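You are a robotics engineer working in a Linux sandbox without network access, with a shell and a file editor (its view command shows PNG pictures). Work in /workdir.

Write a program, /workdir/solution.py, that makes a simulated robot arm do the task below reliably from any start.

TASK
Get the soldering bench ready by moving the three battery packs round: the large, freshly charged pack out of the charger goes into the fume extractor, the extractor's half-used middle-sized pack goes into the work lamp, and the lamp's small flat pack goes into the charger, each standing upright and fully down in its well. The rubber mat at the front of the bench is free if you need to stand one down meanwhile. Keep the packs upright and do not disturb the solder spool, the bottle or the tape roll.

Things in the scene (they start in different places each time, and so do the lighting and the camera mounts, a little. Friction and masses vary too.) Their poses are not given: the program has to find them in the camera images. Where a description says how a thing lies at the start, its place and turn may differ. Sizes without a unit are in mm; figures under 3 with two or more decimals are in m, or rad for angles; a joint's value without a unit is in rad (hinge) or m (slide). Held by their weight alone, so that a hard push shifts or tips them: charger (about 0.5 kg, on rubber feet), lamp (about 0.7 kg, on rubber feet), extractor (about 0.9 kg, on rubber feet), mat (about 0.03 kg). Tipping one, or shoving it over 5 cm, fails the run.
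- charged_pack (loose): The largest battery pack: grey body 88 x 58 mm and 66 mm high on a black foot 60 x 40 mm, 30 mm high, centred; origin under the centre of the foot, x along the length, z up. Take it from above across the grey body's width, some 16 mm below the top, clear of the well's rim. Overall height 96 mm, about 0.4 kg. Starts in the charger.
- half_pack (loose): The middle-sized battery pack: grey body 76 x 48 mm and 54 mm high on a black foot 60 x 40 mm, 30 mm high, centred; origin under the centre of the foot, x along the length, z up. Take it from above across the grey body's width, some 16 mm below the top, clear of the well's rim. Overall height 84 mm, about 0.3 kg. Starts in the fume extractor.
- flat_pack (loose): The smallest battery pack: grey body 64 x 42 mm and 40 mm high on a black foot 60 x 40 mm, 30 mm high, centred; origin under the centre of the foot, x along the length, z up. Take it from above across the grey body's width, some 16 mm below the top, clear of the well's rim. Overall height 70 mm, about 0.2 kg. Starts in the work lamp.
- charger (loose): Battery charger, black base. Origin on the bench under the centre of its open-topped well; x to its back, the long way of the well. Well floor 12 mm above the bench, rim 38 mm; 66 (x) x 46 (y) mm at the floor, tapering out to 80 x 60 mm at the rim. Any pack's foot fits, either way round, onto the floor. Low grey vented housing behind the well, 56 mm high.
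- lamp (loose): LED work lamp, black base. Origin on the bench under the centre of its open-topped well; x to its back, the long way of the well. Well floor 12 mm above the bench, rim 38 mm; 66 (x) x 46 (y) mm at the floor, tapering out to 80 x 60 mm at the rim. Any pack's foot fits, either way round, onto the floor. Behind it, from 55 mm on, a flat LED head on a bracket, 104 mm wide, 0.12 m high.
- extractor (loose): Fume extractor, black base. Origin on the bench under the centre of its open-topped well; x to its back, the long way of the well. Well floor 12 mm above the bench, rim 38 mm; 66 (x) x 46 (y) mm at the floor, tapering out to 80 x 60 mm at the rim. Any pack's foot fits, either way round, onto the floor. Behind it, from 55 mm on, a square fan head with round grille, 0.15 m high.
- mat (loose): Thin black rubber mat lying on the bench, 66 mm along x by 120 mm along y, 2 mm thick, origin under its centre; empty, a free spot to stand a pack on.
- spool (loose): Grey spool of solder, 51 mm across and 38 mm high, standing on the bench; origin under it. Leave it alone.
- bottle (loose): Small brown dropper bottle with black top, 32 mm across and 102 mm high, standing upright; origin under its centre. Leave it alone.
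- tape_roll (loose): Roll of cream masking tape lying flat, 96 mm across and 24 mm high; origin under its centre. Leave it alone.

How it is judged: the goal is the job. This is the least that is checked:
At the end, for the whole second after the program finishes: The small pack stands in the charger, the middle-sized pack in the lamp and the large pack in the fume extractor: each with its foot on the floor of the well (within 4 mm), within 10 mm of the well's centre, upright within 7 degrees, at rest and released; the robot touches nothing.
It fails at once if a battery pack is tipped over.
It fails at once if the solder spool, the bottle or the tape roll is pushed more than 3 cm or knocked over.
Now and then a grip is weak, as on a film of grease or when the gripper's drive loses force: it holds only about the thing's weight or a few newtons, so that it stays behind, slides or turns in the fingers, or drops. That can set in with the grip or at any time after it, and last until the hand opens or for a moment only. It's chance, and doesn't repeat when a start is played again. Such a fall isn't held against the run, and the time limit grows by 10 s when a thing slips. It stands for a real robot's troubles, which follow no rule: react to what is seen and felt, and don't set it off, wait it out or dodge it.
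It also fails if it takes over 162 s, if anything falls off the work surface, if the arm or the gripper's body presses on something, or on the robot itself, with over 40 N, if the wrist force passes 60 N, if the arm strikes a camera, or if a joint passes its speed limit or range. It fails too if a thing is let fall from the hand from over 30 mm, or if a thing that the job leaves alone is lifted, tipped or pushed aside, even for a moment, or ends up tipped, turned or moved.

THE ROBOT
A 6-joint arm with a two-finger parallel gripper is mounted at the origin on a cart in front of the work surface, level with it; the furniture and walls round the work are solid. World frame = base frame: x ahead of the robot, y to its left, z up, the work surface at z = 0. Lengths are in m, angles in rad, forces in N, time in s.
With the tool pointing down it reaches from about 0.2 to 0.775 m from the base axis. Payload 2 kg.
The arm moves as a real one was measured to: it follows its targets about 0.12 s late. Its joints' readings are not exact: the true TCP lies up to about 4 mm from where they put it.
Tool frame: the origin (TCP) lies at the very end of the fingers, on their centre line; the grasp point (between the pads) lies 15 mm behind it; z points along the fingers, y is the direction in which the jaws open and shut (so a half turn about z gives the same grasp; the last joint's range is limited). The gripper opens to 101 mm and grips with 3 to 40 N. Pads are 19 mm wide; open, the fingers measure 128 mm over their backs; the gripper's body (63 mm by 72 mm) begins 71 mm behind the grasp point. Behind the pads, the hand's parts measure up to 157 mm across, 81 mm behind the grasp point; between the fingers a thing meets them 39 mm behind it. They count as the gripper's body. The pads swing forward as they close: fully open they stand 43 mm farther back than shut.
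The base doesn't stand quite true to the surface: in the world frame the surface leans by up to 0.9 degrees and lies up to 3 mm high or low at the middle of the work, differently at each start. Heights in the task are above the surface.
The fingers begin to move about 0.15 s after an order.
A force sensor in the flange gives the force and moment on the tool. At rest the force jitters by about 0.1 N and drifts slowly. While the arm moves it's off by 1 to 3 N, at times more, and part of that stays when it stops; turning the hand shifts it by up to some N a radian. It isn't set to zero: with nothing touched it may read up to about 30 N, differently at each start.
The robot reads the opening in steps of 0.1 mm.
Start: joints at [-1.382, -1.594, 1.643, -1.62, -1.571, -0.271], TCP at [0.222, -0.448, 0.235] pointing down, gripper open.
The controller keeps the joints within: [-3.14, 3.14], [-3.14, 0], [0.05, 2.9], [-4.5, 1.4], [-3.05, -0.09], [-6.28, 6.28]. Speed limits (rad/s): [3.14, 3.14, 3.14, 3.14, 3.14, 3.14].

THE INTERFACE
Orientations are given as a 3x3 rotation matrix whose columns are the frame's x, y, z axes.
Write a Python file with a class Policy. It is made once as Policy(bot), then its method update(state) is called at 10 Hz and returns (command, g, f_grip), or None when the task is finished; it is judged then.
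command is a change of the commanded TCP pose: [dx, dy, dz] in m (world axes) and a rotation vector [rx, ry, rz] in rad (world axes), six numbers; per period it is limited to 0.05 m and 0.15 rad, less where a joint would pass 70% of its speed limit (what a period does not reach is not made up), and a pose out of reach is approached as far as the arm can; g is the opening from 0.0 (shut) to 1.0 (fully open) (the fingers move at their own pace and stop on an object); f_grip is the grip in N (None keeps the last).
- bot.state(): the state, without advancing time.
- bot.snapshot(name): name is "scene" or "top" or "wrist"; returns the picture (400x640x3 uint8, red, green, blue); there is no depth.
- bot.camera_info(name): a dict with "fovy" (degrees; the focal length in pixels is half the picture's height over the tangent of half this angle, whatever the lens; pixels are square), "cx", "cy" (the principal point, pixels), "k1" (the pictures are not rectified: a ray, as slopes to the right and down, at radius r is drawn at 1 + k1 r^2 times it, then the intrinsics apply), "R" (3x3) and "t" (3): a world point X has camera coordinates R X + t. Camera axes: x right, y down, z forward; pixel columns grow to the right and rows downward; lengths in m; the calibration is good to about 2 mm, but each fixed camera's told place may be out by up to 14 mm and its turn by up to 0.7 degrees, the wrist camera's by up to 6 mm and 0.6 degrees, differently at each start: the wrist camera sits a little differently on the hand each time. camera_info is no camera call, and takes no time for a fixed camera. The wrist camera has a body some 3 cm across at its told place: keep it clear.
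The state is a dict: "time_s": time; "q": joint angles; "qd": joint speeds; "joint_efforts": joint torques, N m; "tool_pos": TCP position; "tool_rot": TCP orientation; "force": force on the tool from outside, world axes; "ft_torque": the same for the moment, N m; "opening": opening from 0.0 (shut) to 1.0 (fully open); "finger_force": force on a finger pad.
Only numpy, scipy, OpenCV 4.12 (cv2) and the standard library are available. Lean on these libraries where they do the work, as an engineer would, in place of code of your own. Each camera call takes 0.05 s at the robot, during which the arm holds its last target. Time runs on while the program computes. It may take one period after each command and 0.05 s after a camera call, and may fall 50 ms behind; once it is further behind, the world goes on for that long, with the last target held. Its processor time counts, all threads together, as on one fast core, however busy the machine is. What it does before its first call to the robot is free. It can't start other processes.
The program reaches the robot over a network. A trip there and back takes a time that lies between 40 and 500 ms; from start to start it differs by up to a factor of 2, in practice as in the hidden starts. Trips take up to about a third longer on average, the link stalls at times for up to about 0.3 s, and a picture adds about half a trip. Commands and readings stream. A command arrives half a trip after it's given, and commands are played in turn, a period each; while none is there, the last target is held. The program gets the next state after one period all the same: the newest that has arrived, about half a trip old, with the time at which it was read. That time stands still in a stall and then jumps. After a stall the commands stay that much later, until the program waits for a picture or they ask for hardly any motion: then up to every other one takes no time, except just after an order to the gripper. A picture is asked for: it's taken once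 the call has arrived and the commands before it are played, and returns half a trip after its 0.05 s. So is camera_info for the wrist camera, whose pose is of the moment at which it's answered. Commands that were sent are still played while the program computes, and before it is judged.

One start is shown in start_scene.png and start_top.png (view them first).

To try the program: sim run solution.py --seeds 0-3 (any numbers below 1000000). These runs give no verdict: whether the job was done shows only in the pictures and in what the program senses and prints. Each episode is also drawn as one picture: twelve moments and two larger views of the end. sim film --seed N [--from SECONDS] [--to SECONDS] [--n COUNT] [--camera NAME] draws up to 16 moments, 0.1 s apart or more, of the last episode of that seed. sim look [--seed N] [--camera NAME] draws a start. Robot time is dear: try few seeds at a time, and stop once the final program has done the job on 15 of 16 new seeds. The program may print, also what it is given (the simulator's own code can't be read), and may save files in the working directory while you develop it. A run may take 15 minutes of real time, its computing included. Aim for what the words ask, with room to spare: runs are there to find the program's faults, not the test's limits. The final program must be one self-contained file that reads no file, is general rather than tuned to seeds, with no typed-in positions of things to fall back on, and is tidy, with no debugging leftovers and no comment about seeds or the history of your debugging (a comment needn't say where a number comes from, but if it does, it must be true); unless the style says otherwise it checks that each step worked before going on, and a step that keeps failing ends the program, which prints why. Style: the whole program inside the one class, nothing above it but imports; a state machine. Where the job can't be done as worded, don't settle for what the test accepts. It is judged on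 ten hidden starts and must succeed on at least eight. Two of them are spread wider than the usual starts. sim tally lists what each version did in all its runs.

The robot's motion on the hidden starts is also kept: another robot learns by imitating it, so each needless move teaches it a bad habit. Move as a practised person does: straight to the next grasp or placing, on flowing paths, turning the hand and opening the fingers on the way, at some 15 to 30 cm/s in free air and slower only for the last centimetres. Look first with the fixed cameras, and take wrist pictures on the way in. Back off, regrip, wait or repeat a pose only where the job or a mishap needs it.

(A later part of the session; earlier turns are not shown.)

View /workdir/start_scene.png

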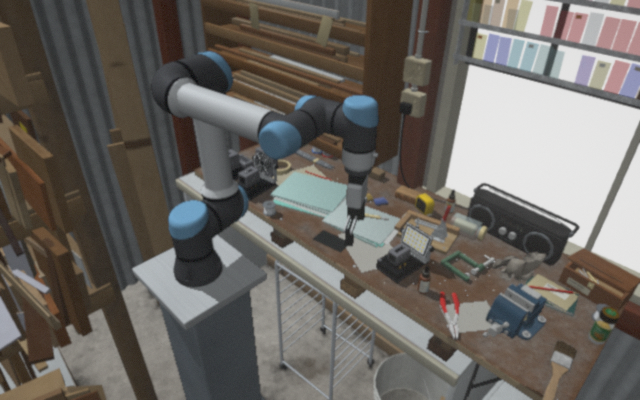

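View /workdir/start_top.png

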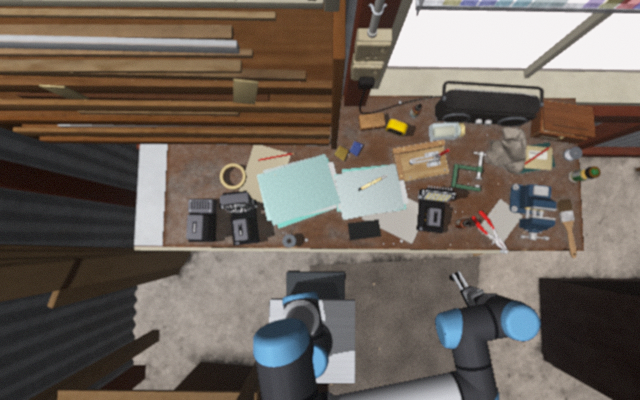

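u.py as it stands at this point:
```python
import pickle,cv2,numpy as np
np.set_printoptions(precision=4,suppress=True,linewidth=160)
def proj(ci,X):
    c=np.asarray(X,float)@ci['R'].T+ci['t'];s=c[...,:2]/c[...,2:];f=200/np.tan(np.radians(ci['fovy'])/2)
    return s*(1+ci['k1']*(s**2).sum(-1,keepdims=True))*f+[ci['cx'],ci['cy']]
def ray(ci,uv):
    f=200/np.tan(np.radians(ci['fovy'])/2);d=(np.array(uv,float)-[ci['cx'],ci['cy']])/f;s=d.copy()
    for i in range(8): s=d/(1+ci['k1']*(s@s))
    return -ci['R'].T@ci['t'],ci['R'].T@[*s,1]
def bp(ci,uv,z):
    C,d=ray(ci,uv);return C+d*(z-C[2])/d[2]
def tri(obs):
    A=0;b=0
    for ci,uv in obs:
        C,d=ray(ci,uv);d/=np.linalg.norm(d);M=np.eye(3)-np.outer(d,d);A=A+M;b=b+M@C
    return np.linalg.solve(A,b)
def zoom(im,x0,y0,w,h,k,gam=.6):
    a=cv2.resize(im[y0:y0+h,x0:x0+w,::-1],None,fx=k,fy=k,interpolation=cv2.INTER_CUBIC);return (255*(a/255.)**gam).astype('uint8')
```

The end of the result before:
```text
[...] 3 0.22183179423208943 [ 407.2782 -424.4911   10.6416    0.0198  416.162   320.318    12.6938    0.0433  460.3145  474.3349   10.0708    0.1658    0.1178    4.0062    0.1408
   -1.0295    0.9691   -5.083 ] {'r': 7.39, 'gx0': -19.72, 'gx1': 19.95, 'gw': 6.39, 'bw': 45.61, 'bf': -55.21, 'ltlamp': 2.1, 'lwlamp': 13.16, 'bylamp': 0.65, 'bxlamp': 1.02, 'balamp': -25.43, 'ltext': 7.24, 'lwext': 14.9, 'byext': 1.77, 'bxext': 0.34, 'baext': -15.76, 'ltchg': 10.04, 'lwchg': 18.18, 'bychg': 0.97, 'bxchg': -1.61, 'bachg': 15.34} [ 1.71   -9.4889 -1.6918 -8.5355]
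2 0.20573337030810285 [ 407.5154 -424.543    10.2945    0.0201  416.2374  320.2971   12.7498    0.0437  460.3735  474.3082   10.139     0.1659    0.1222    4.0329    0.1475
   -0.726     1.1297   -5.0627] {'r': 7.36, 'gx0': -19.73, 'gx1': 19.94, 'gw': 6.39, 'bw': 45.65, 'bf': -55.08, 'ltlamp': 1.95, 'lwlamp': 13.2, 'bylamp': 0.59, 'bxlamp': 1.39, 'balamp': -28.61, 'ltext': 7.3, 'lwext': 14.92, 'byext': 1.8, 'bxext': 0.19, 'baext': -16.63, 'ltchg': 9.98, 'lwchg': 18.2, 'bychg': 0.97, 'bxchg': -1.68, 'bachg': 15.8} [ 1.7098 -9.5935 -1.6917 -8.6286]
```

```bash
cd /workdir; cat > probe2.py <<'E'
import numpy as np, pickle, glob
class Policy:
    def __init__(s,bot):
        P={}
        for n in ('top','wrist'):
            t=bot.state()['time_s'];P[n]=dict(im=bot.snapshot(n),st=bot.state(),ci=bot.camera_info(n));print(n,round(P[n]['st']['time_s']-t,3),end=' ')
        pickle.dump(P,open('d/start_%d.pkl'%int(P['top']['ci']['cx']*1e6),'wb'))
    def update(s,st): return None
E
sim run probe2.py --seeds 2-13 | grep -E "top|ran"; ls d/*.pkl; python3 -c "
from u import *
import glob,os
F=sorted(glob.glob('d/start_*.pkl'),key=os.path.getmtime);S=[pickle.load(open(f,'rb')) for f in F]
for s in S:
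  ci,st=s['wrist']['ci'],s['wrist']['st'];C=-ci['R'].T@ci['t'];t=s['top']['ci'];print(st['tool_rot'].T@(C-st['tool_pos']),ci['R'][2]@st['tool_rot'],round(ci['fovy'],1),round(ci['k1'],3),-t['R'].T@t['t'],round(t['fovy'],1))
cv2.imwrite('/tmp/z0.png',np.vstack([np.hstack([s['wrist']['im'][...,::-1] for s in S[i:i+3]]) for i in range(0,12,3)]))
"
```

View /tmp/z0.png

```text
seed 2: ran (1.66 s)
    top 0.108 wrist 0.158 
seed 3: ran (1.61 s)
    top 0.108 wrist 0.125 
seed 4: ran (1.67 s)
    top 0.125 wrist 0.142 
seed 5: ran (1.7 s)
    top 0.125 wrist 0.158 
seed 6: ran (1.64 s)
    top 0.117 wrist 0.142 
seed 7: ran (1.57 s)
    top 0.092 wrist 0.117 
seed 8: ran (1.72 s)
    top 0.133 wrist 0.167 
seed 9: ran (1.63 s)
    top 0.108 wrist 0.142 
seed 10: ran (1.62 s)
    top 0.108 wrist 0.133 
seed 11: ran (1.68 s)
    top 0.125 wrist 0.158 
seed 12: ran (1.58 s)
    top 0.092 wrist 0.125 
seed 13: ran (1.66 s)
    top 0.108 wrist 0.15 
d/p1.pkl
d/start_322644835.pkl
[ 0.0919 -0.0097 -0.1743] [-0.4028  0.0007  0.9153] 54.9 -0.082 [ 0.4079 -0.0534  1.3577] 58.4
Traceback (most recent call last):
  File "<string>", line 7, in <module>
    cv2.imwrite('/tmp/z0.png',np.vstack([np.hstack([s['wrist']['im'][...,::-1] for s in S[i:i+3]]) for i in range(0,12,3)]))
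                                         ~~~~~~~~~^^^^^^^^^^^^^^^^^^^^^^^^^^^^^^^^^^^^^^^^^^^^^^^^
ValueError: need at least one array to concatenate
```

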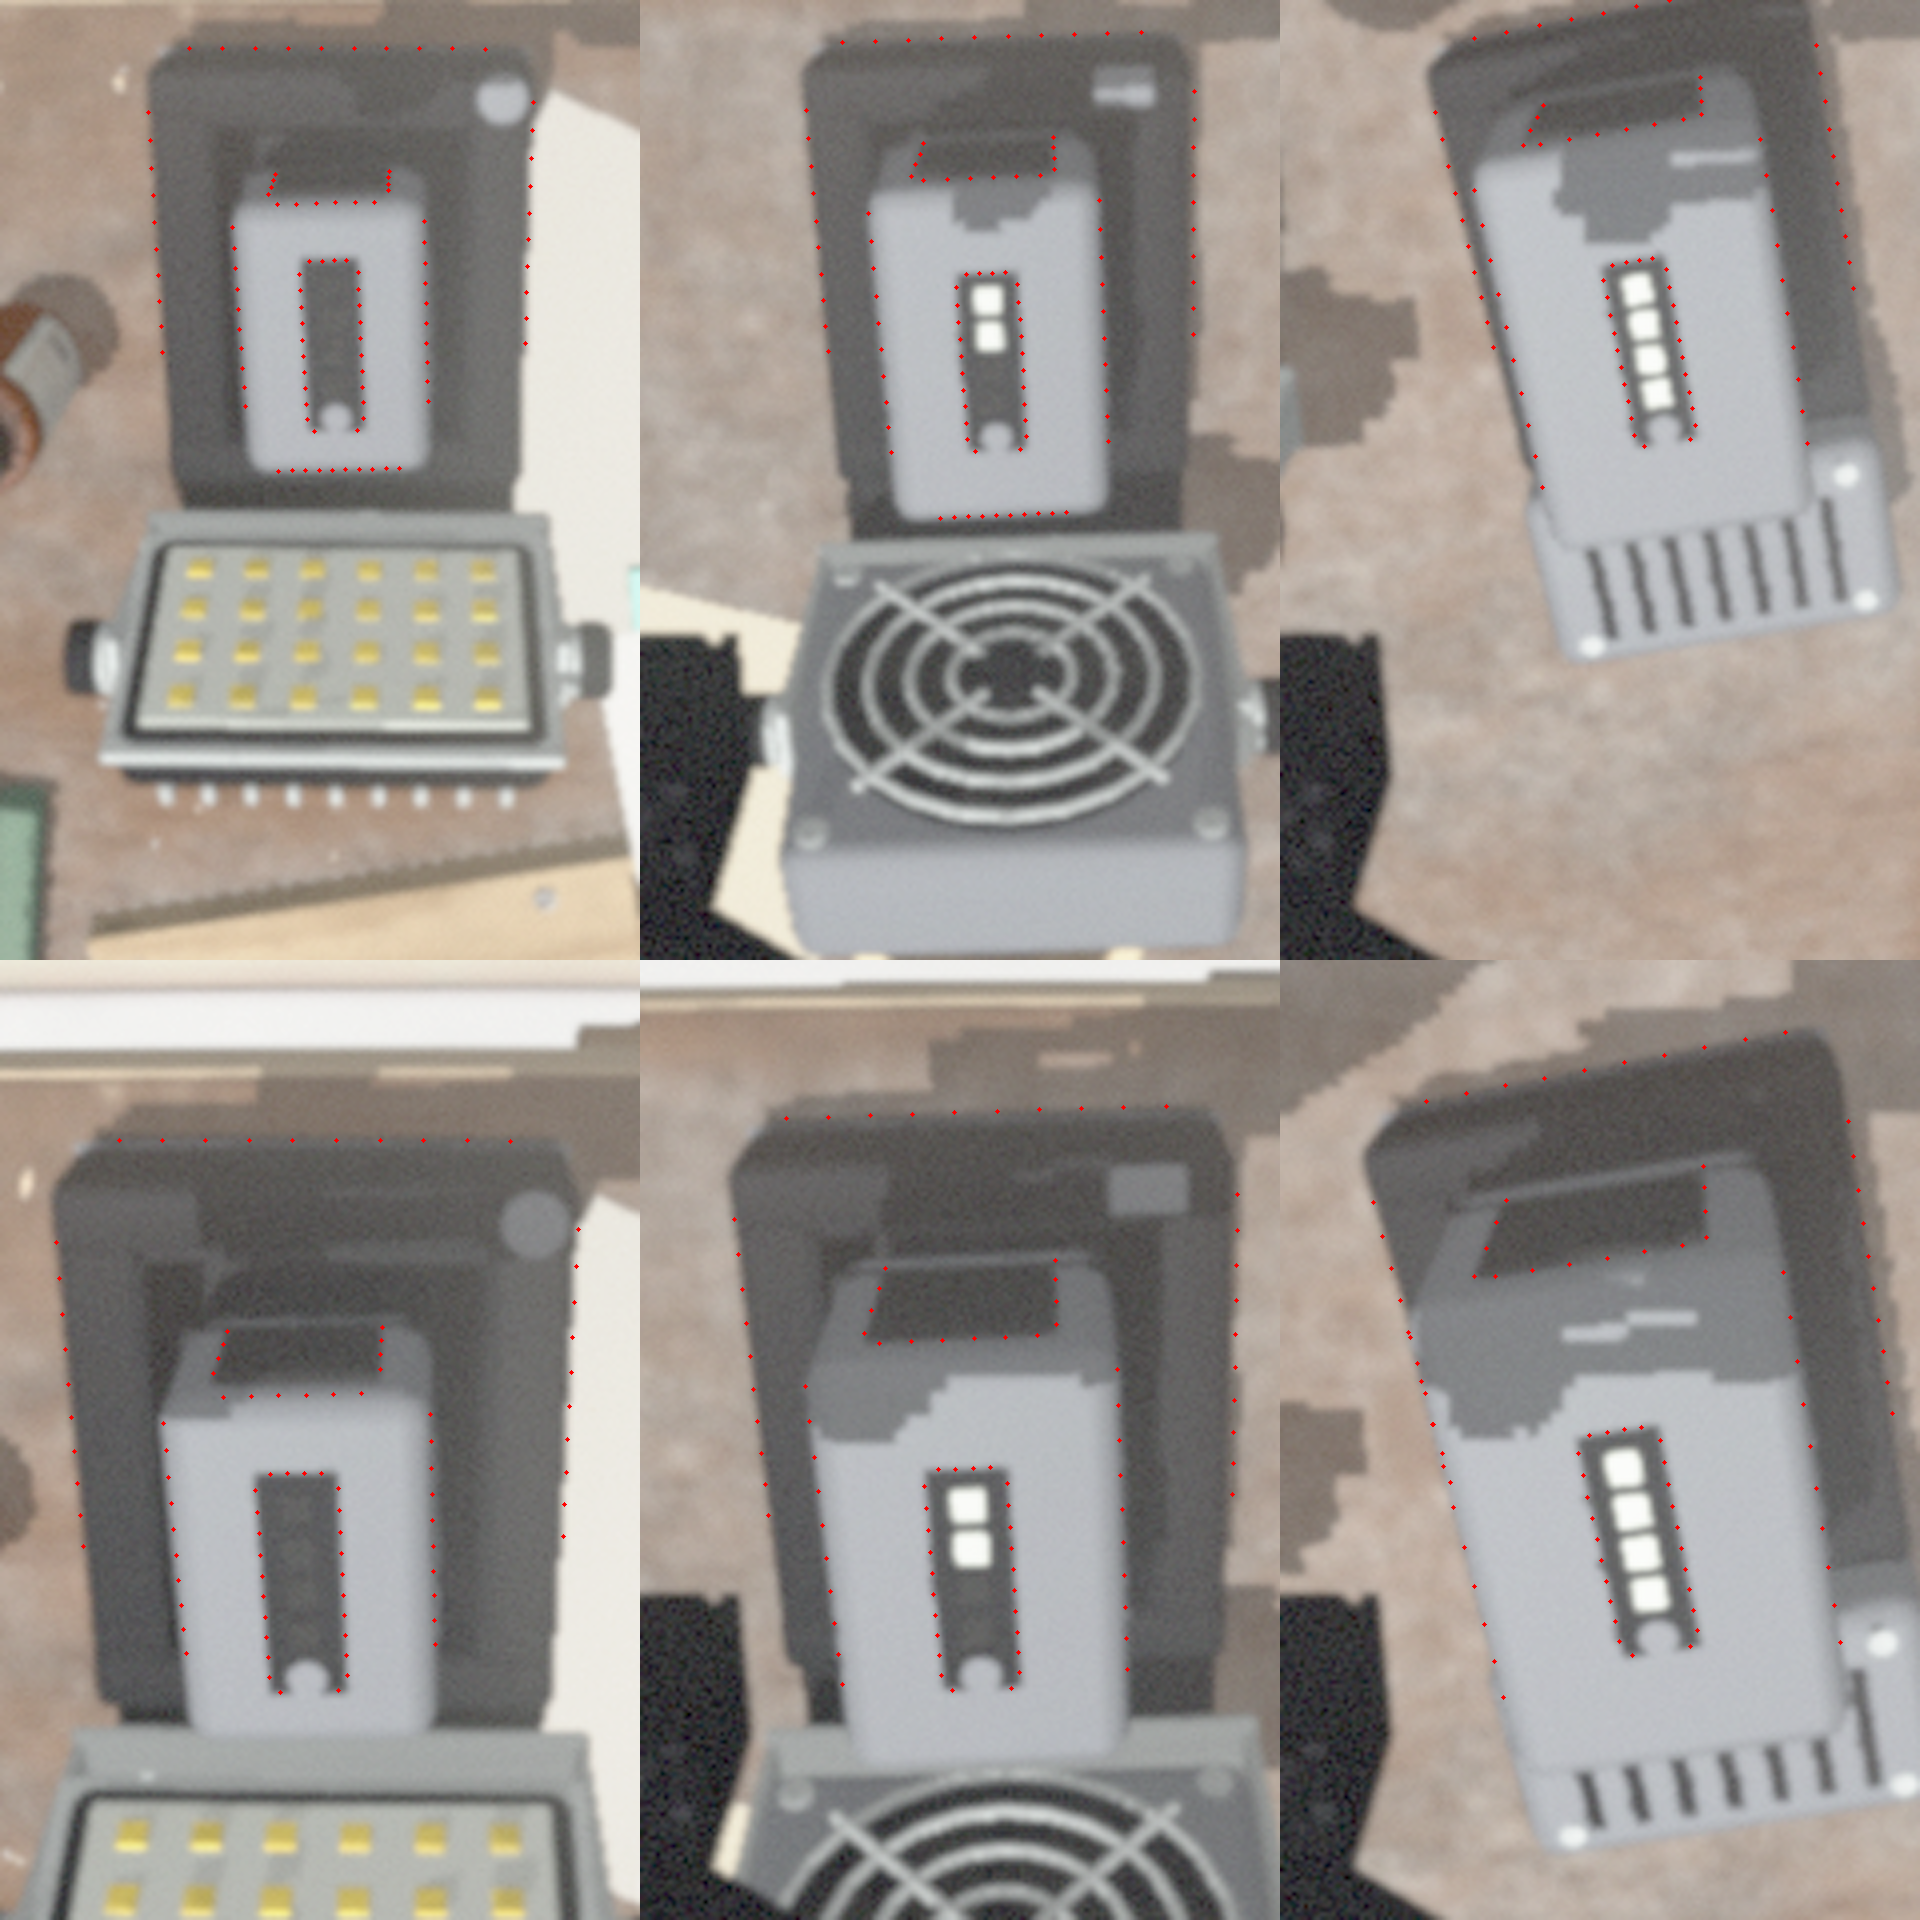

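```bash
cd /workdir; time (for s in $(seq 0 47); do p=$(sim look --seed $s --camera wrist | awk '{print $2}'); mv $p d/wrist_$s.png; done; for s in $(seq 24 119); do p=$(sim look --seed $s --camera top | awk '{print $2}'); mv $p d/top_$s.png; done); python3 -c "
import cv2,numpy as np
S=[cv2.imread(f'd/wrist_{s}.png') for s in range(48)]
cv2.imwrite('/tmp/z0.png',np.vstack([np.hstack([s[230:400,40:640] for s in S[i:i+3]]) for i in range(0,30,3)]))
"
```

View /tmp/z0.png

```text

real	5m41.910s
user	0m4.339s
sys	0m1.175s
```

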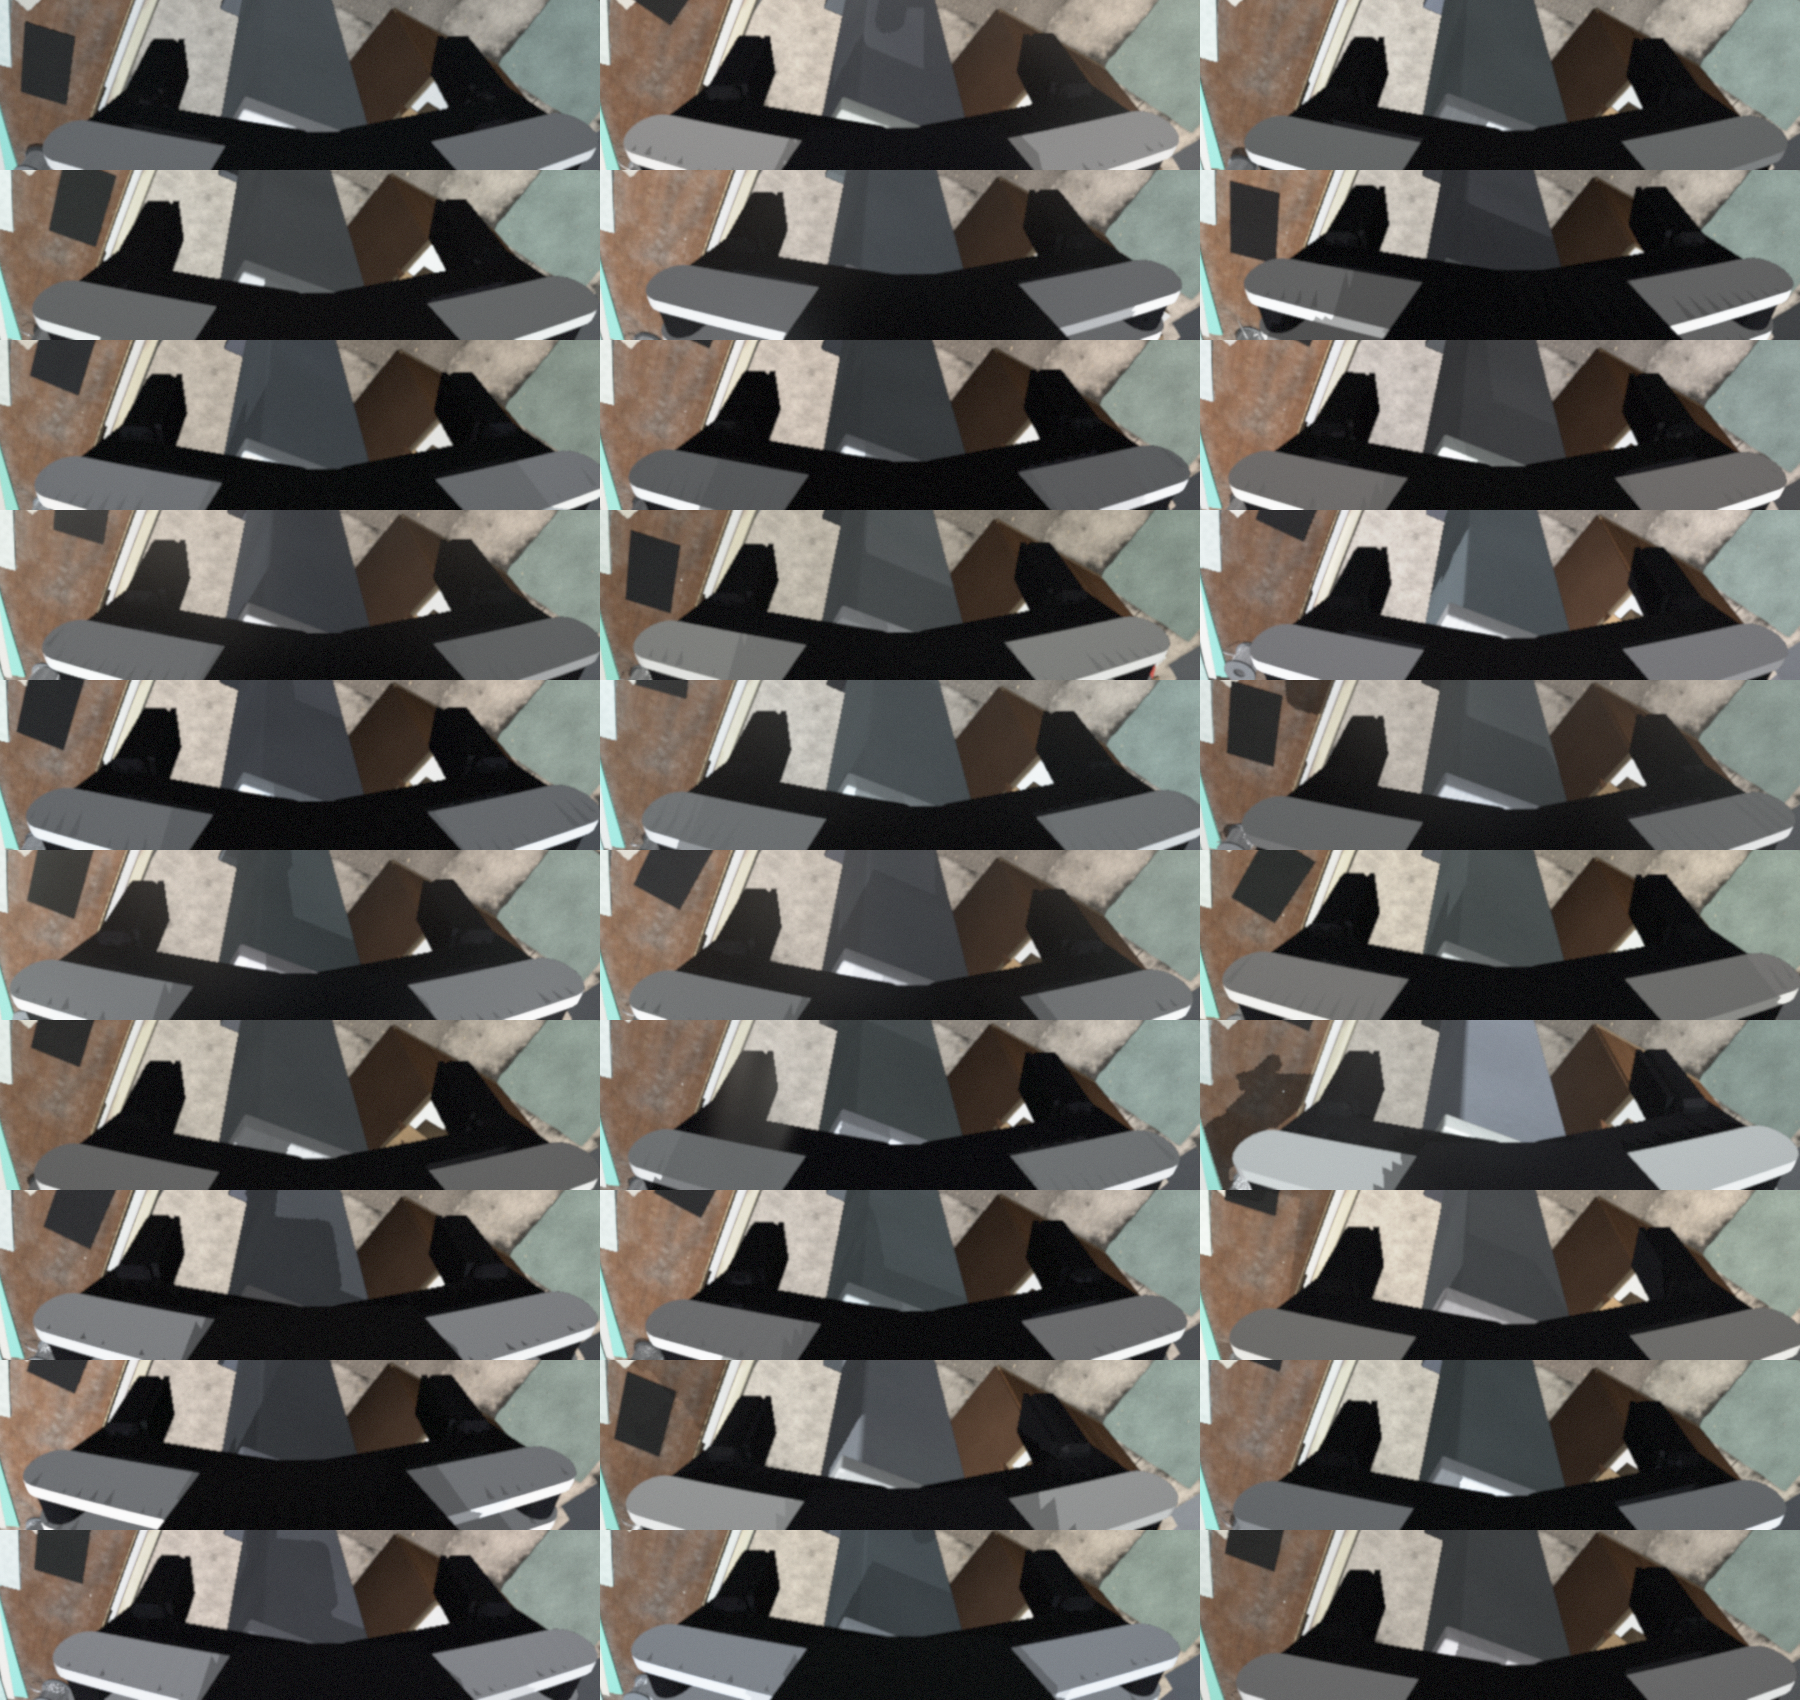

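```bash
cd /workdir; cat > m3.py <<'E'
from u import *
from scipy.optimize import least_squares
from scipy.spatial.transform import Rotation as Ro
from scipy.ndimage import map_coordinates
from scipy.sparse import lil_matrix
P,L=pickle.load(open('d/p1.pkl','rb'));p=[q for q in P if q['tag']=='start'][0]
Rt,pt=p['st']['tool_rot'],p['st']['tool_pos'];ci0=dict(p['ci']);ci0['t']=(ci0['R']@pt+ci0['t'])*1e3;ci0['R']=ci0['R']@Rt
def cam(m):
    ci=dict(ci0);C=-ci['R'].T@ci['t']+m[:3];ci['R']=Ro.from_rotvec(m[3:]/1e3).as_matrix()@ci['R'];ci['t']=-ci['R']@C;return ci
c1=cam(np.array([2,4,0,0,1,-5.]))
def B(X,Y,x):
    C,d=ray(c1,(60+X/3-.33,200+Y/3-.33));return C+d*(x-C[0])/d[0]
# bright side is on the left of a->b in the picture (left finger)
S=np.array([[B(368,199,7),B(412,200,7)],[B(451,215,7),B(463,292,7)],[B(461,320,7),B(436,395,7)],[B(295,312,7),B(352,212,7)],
 [B(470,415,9),B(770,469,9)],[B(500,501,15),B(190,440,15)],[B(505,578,18),B(538,522,18)]])
N=[5,8,6,8,10,12,6]
def pts(S,m):
    ci=cam(m);U=[];Nn=[]
    for s in (1,-1):
        for (a,b),n in zip(S*[1,s,1],N):
            uv=proj(ci,np.linspace(a,b,n));t=uv[-1]-uv[0];t/=np.linalg.norm(t);U.append(uv);Nn.append(np.tile([t[1]*s,-t[0]*s],(n,1)))
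    return np.vstack(U),np.vstack(Nn)
def meas(im,uv,n,r):
    s=np.arange(-r-1,r+1.01,.25)
    pr=sum(map_coordinates(im,np.moveaxis((uv[:,None]+n[:,None]*s[:,None]+d*n[:,None,::-1]*[1,-1])[...,::-1],-1,0),order=1,mode='nearest') for d in (-1,0,1))/3
    gr=pr[:,8:]-pr[:,:-8];s=s[4:-4];i=gr.argmax(1);w=np.clip(gr-.6*gr.max(1,keepdims=True),0,None)*(abs(s-s[i][:,None])<2)
    return uv+n*((w*s).sum(1)/(w.sum(1)+1e-9))[:,None],(gr.max(1)>6)*(uv[:,1]<396)*1.
ims=[cv2.imread(f'd/wrist_{s}.png').astype('f').mean(2) for s in range(48)];M=[]
for im in ims:
    g=cv2.GaussianBlur(np.log(im+20),(0,0),1.5);gx=np.pad(cv2.Sobel(g,-1,1,0),60);gy=np.pad(cv2.Sobel(g,-1,0,1),60);best=(0,)
    for dz in (-4,0,4):
        m=np.array([-.4*dz,0,.9*dz,0,0,0]);uv,n=pts(S,m);sc=0
        for (u,v),(a,b) in zip(uv.round().astype(int)+60,n): sc=sc+np.clip(a*gx[v-25:v+26,u-25:u+26]+b*gy[v-25:v+26,u-25:u+26],-1,1)
        v,u=np.unravel_index(sc.argmax(),sc.shape)
        if sc.max()>best[0]: best=(sc.max(),m+np.r_[ci0['R'].T@[25-u,25-v,0]*.35,0,0,0])
    M.append(best[1])
M=np.array(M);S0=S.copy();n=sum(N)*2
sp=lil_matrix((48*(n+6)+42,42+288))
for i in range(48): sp[i*(n+6):(i+1)*(n+6),:42]=1;sp[i*(n+6):(i+1)*(n+6),42+6*i:48+6*i]=1
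sp[-42:,:42]=1
for r in (6,4,3,2,2):
    Q=[]
    for im,m in zip(ims,M): uv,nn=pts(S,m);Q.append((*meas(im,uv,nn,r),nn))
    def res(x):
        s=x[:42].reshape(7,2,3);o=[]
        for (q,w,nn),m in zip(Q,x[42:].reshape(-1,6)): o+=[((pts(s,m)[0]-q)*nn).sum(1)*w,m/[3,3,3,5,5,5]*.25]
        return np.r_[np.concatenate(o),(s-S0).ravel()*.03]
    s=least_squares(res,np.r_[S.ravel(),M.ravel()],jac_sparsity=sp,loss='soft_l1',f_scale=.4,x_scale='jac',max_nfev=25);S=s.x[:42].reshape(7,2,3);M=s.x[42:].reshape(-1,6)
    print(r,np.median(abs(s.fun)),M.mean(0),M.std(0),abs(M).max(0))
print(S.round(2).reshape(7,6),M[1],np.linalg.norm(M[:,:3],axis=1).round(1));pickle.dump((S,M),open('d/hand.pkl','wb'))
out=[]
for i in (1,9,20):
    a=zoom(cv2.imread(f'd/wrist_{i}.png')[...,::-1],60,230,560,170,3)
    for q in pts(S,M[i])[0]: cv2.circle(a,tuple(((q+.5-[60,230])*3).astype(int)),2,(0,0,255),-1)
    out.append(a)
cv2.imwrite('/tmp/z0.png',np.vstack(out))
E
time OMP_NUM_THREADS=1 python3 m3.py
```

View /tmp/z0.png

```text
6 0.12706503517545456 [ 0.1193  1.0883 -0.3537 -0.0065  3.2879 -1.9758] [2.5897 2.0689 2.4187 4.0031 3.729  4.4357] [ 5.049   5.2069  5.4231  7.3396 11.0826 10.1693]
4 0.11481274922270779 [-0.3673  1.7613 -0.2683  0.212   5.8443 -2.6677] [2.6675 2.1274 2.4228 4.5353 5.5915 4.2107] [ 5.4848  6.2331  5.4642 12.7721 19.5446 11.1154]
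3 0.05359703175733799 [-0.4866  1.3843  0.1756  0.1446  2.1063 -1.1537] [2.515  2.4562 2.249  8.1987 7.8109 5.1013] [ 5.5998  6.8311  4.4579 21.2244 19.9313 11.7253]
2 0.0 [-0.4385  1.2797  0.1973 -0.0174  0.3603 -1.9428] [2.6015 2.3816 2.2568 8.1081 7.7295 5.2298] [ 5.7605  6.366   4.6526 20.8054 16.5678 14.0875]
2 0.050353781699272473 [-0.3818  1.9406  0.175   0.1578  6.007  -3.7441] [2.465  2.383  2.875  8.826  9.3658 5.4063] [ 5.1268  7.0035  5.8649 38.1158 22.8244 16.846 ]
[[  48.85 -120.86 -113.77    8.89  -58.77  -43.36]
 [ -11.68  -63.32  -13.24  -10.02  -62.36  -15.79]
 [  47.15  -38.63 -161.62   10.61  -43.94  -97.43]
 [  13.43  -59.71 -131.31   12.95  -60.   -130.77]
 [   9.9   -28.52  -88.25   16.89   40.12 -109.24]
 [  14.05  -66.21  -94.28   16.77  -57.72  -98.36]
 [  19.83  -25.98 -110.92   21.15  -25.86 -112.82]] [  0.0392   7.0035  -1.2228 -21.9399  20.4894 -12.3067] [3.8 7.1 4.3 2.3 6.  5.1 4.1 3.7 3.3 3.  6.2 4.5 4.9 3.7 2.  6.5 5.3 5.2 4.9 6.8 2.8 4.1 2.6 4.8 6.2 5.6 4.7 2.8 5.3 4.9 4.1 5.4 3.6 4.9 6.6 5.5 2.4 5.3 2.5
 3.9 7.1 6.4 4.  4.4 8.6 4.4 3.1 5.9]

real	1m46.138s
user	1m45.697s
sys	0m0.186s
```

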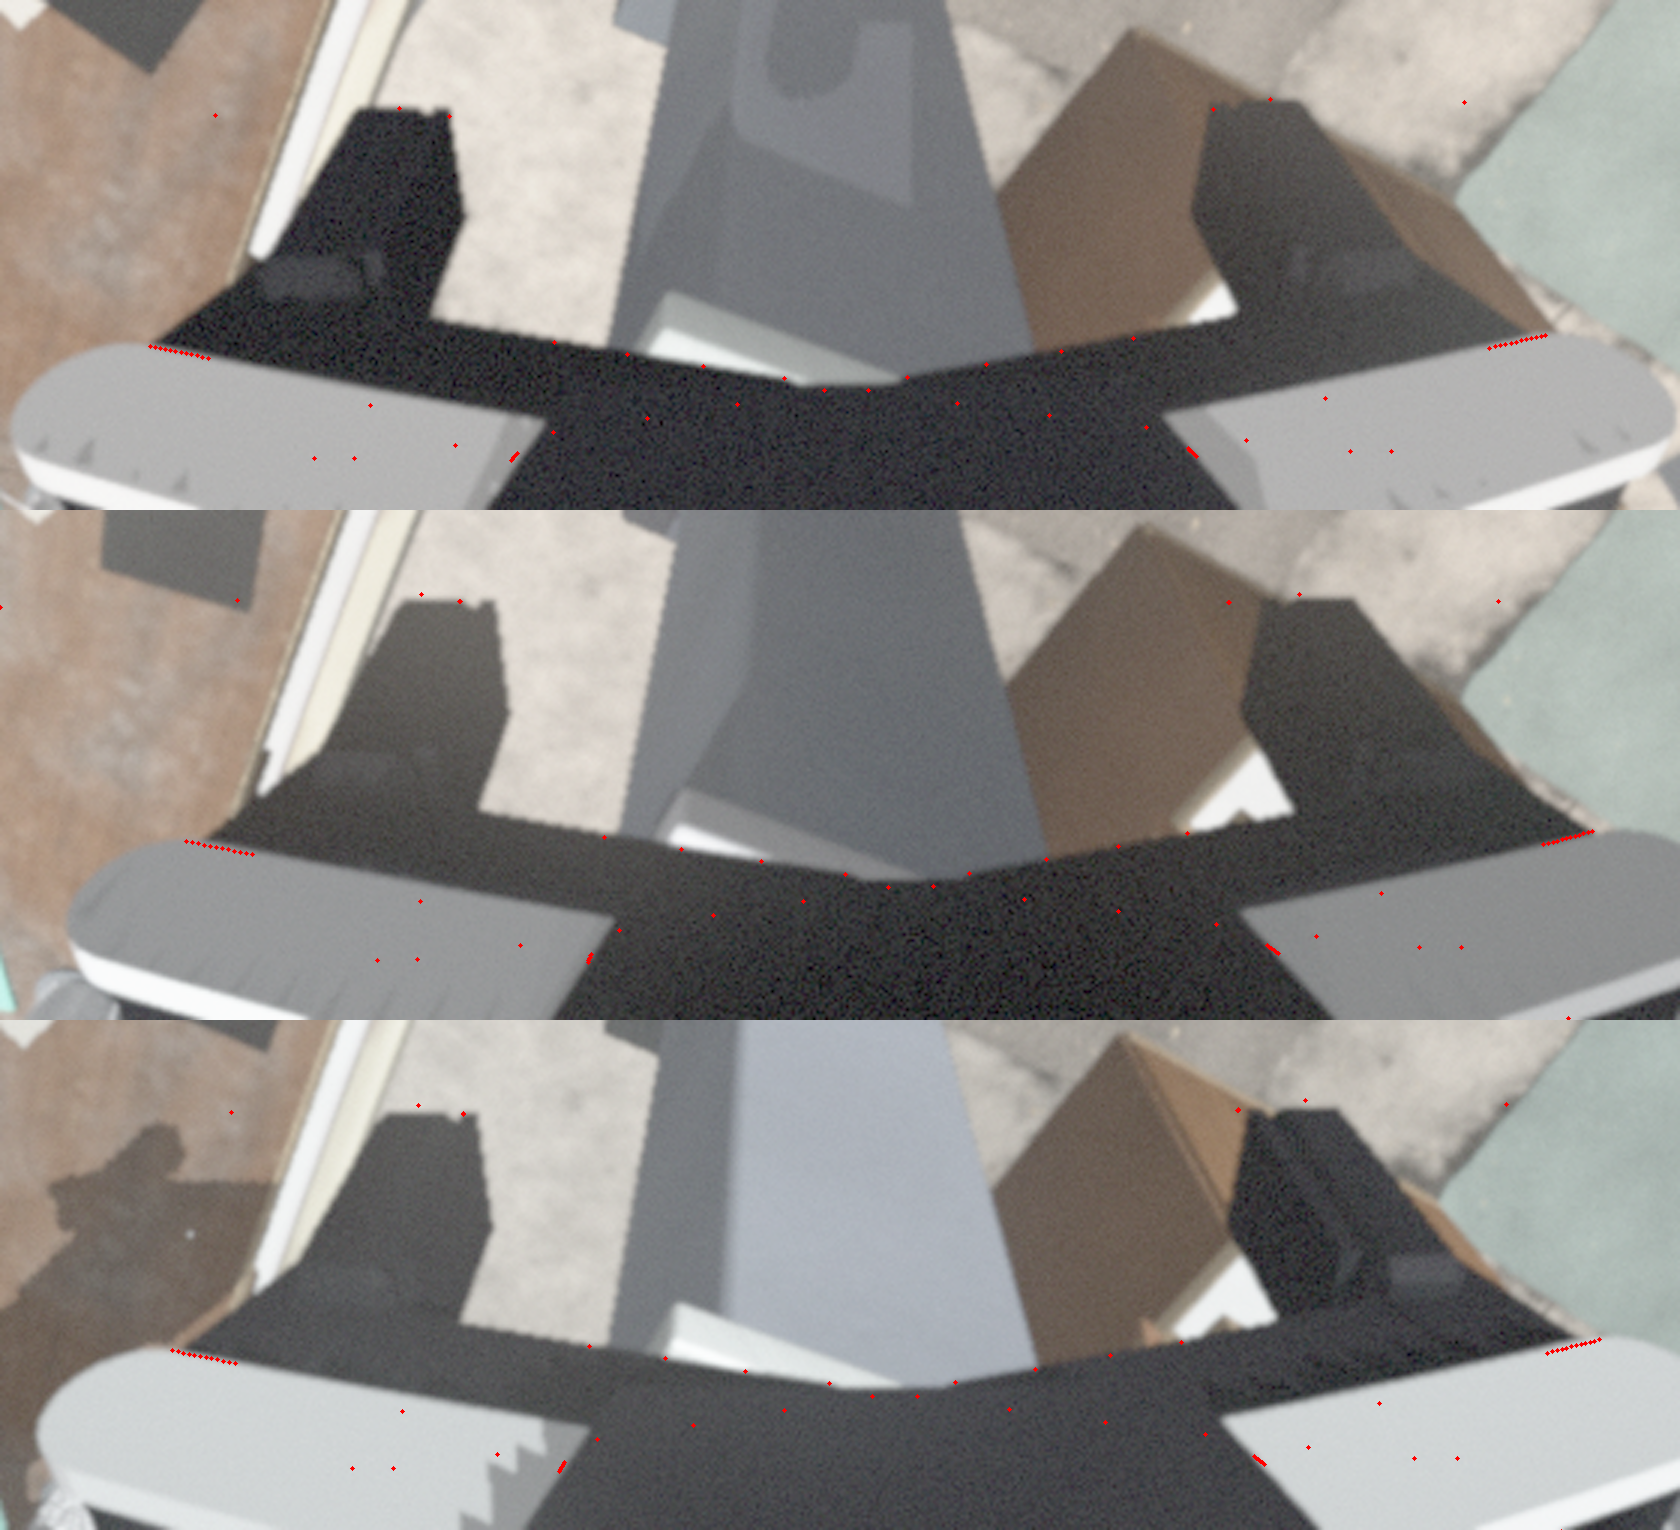

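```bash
cd /workdir; python3 - <<'E'
s=open('m3.py').read()
a=s.index("sp=lil_matrix");b=s.index("print(S.round(2)")
s=s[:a]+'''C1=-c1['R'].T@c1['t'];V=S0-C1;V/=np.linalg.norm(V,axis=2,keepdims=True);Nr=np.cross(V,(S0[:,1]-S0[:,0])[:,None]);Nr/=np.linalg.norm(Nr,axis=2,keepdims=True)
mk=lambda a:S0+V*a[:14].reshape(7,2,1)+Nr*a[14:].reshape(7,2,1)
a=np.zeros(28);pri=np.r_[np.full(14,1/5),np.full(14,1/5),np.tile(1/np.array([2.5,2.5,2.5,4,4,4]),48)]
for r in (6,4,3,2,2,2,2,2):
    H=np.diag(pri**2);g=-pri**2*np.r_[a,M.ravel()];E=[]
    for i,(im,m) in enumerate(zip(ims,M)):
        uv,nn=pts(S,m);q,w=meas(im,uv,nn,r);e=((q-uv)*nn).sum(1);E.append(abs(e[w>0]))
        J=np.array([((pts(mk(a+d[:28]),m+d[28:])[0]-uv)*nn).sum(1)/.01 for d in np.eye(34)*.01]).T
        w=w/(1+(e/(r/4))**2)/.5**2;ix=np.r_[0:28,28+6*i:34+6*i];H[np.ix_(ix,ix)]+=J.T@(w[:,None]*J);g[ix]+=J.T@(w*e)
    d=np.linalg.solve(H,g);a+=d[:28];M+=d[28:].reshape(-1,6);S=mk(a)
    print(r,np.median(np.concatenate(E)),M.mean(0),M.std(0),abs(M).max(0))
'''+s[b:]
open('m3.py','w').write(s)
E
time OMP_NUM_THREADS=1 python3 m3.py
```

View /tmp/z0.png

```text
6 1.5719786001976703 [ 0.0157  0.8548  0.0761 -0.0088  0.7041 -0.7175] [2.5442 2.0897 2.3901 3.6614 3.9562 3.7515] [5.2545 5.1603 4.8056 8.089  9.6443 7.9686]
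4 0.20150145600635566 [ 0.0224  0.9979  0.0615 -0.0149  1.4745 -1.0736] [2.5729 2.0762 2.4121 3.8016 4.0808 4.1367] [4.9896 5.2621 5.0284 7.4482 9.8526 9.0114]
3 0.12232661107978317 [-0.0176  0.997   0.0753 -0.0095  1.3344 -0.9947] [2.5801 2.0618 2.4084 3.8966 4.0883 4.1643] [5.0095 5.1487 5.0414 7.4701 9.6769 9.1422]
2 0.11618018999587779 [-0.0225  0.9791  0.0714 -0.0076  1.2047 -0.9115] [2.5773 2.0598 2.4078 3.8563 4.0807 4.1677] [5.0078 5.1174 5.0432 7.5433 9.4905 9.1346]
2 0.11272441889108567 [-0.0235  0.977   0.0704 -0.0071  1.1909 -0.8988] [2.5767 2.0584 2.4076 3.8515 4.0803 4.1703] [5.0069 5.1055 5.0426 7.6291 9.4655 9.1428]
2 0.11227926468847521 [-0.0235  0.9765  0.0701 -0.0071  1.1878 -0.8955] [2.5766 2.058  2.4074 3.8515 4.08   4.1716] [5.0064 5.1003 5.0423 7.6691 9.4613 9.1448]
2 0.11210150070704858 [-0.0234  0.9763  0.0699 -0.0071  1.1868 -0.8945] [2.5766 2.0578 2.4074 3.8519 4.08   4.172 ] [5.0062 5.098  5.0422 7.6873 9.4606 9.1446]
2 0.11209451455286695 [-0.0234  0.9763  0.0699 -0.0071  1.1864 -0.8942] [2.5766 2.0578 2.4074 3.8521 4.08   4.1722] [5.0061 5.0969 5.0421 7.6953 9.4604 9.1439]
[[  14.59  -58.2   -53.76   14.17  -52.91  -52.88]
 [  10.44  -47.9   -51.78   -1.51  -47.82  -52.02]
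 [  -4.    -47.8   -55.21   -3.35  -47.52  -69.61]
 [  13.93  -59.39  -75.7    13.19  -59.87  -55.58]
 [  10.45  -37.7   -86.34   10.65   -7.48  -93.09]
 [  15.29  -30.72 -102.     15.32  -61.32  -95.85]
 [  18.57  -27.65 -113.03   18.6   -25.72 -107.84]] [ 1.4877  4.3033  0.6204 -2.1417 -0.5331 -4.8597] [3.2 4.6 4.  2.2 5.2 5.1 3.9 2.9 3.1 2.1 5.6 4.5 3.9 3.1 2.7 6.2 4.1 5.1 4.4 3.5 1.9 2.7 2.8 3.9 6.5 4.4 3.7 2.9 4.5 3.8 4.1 4.5 2.3 5.4 4.7 5.2 3.1 4.6 2.6
 3.6 6.3 5.5 3.4 4.  5.6 3.5 3.2 5.7]

real	0m7.629s
user	0m7.500s
sys	0m0.084s
```

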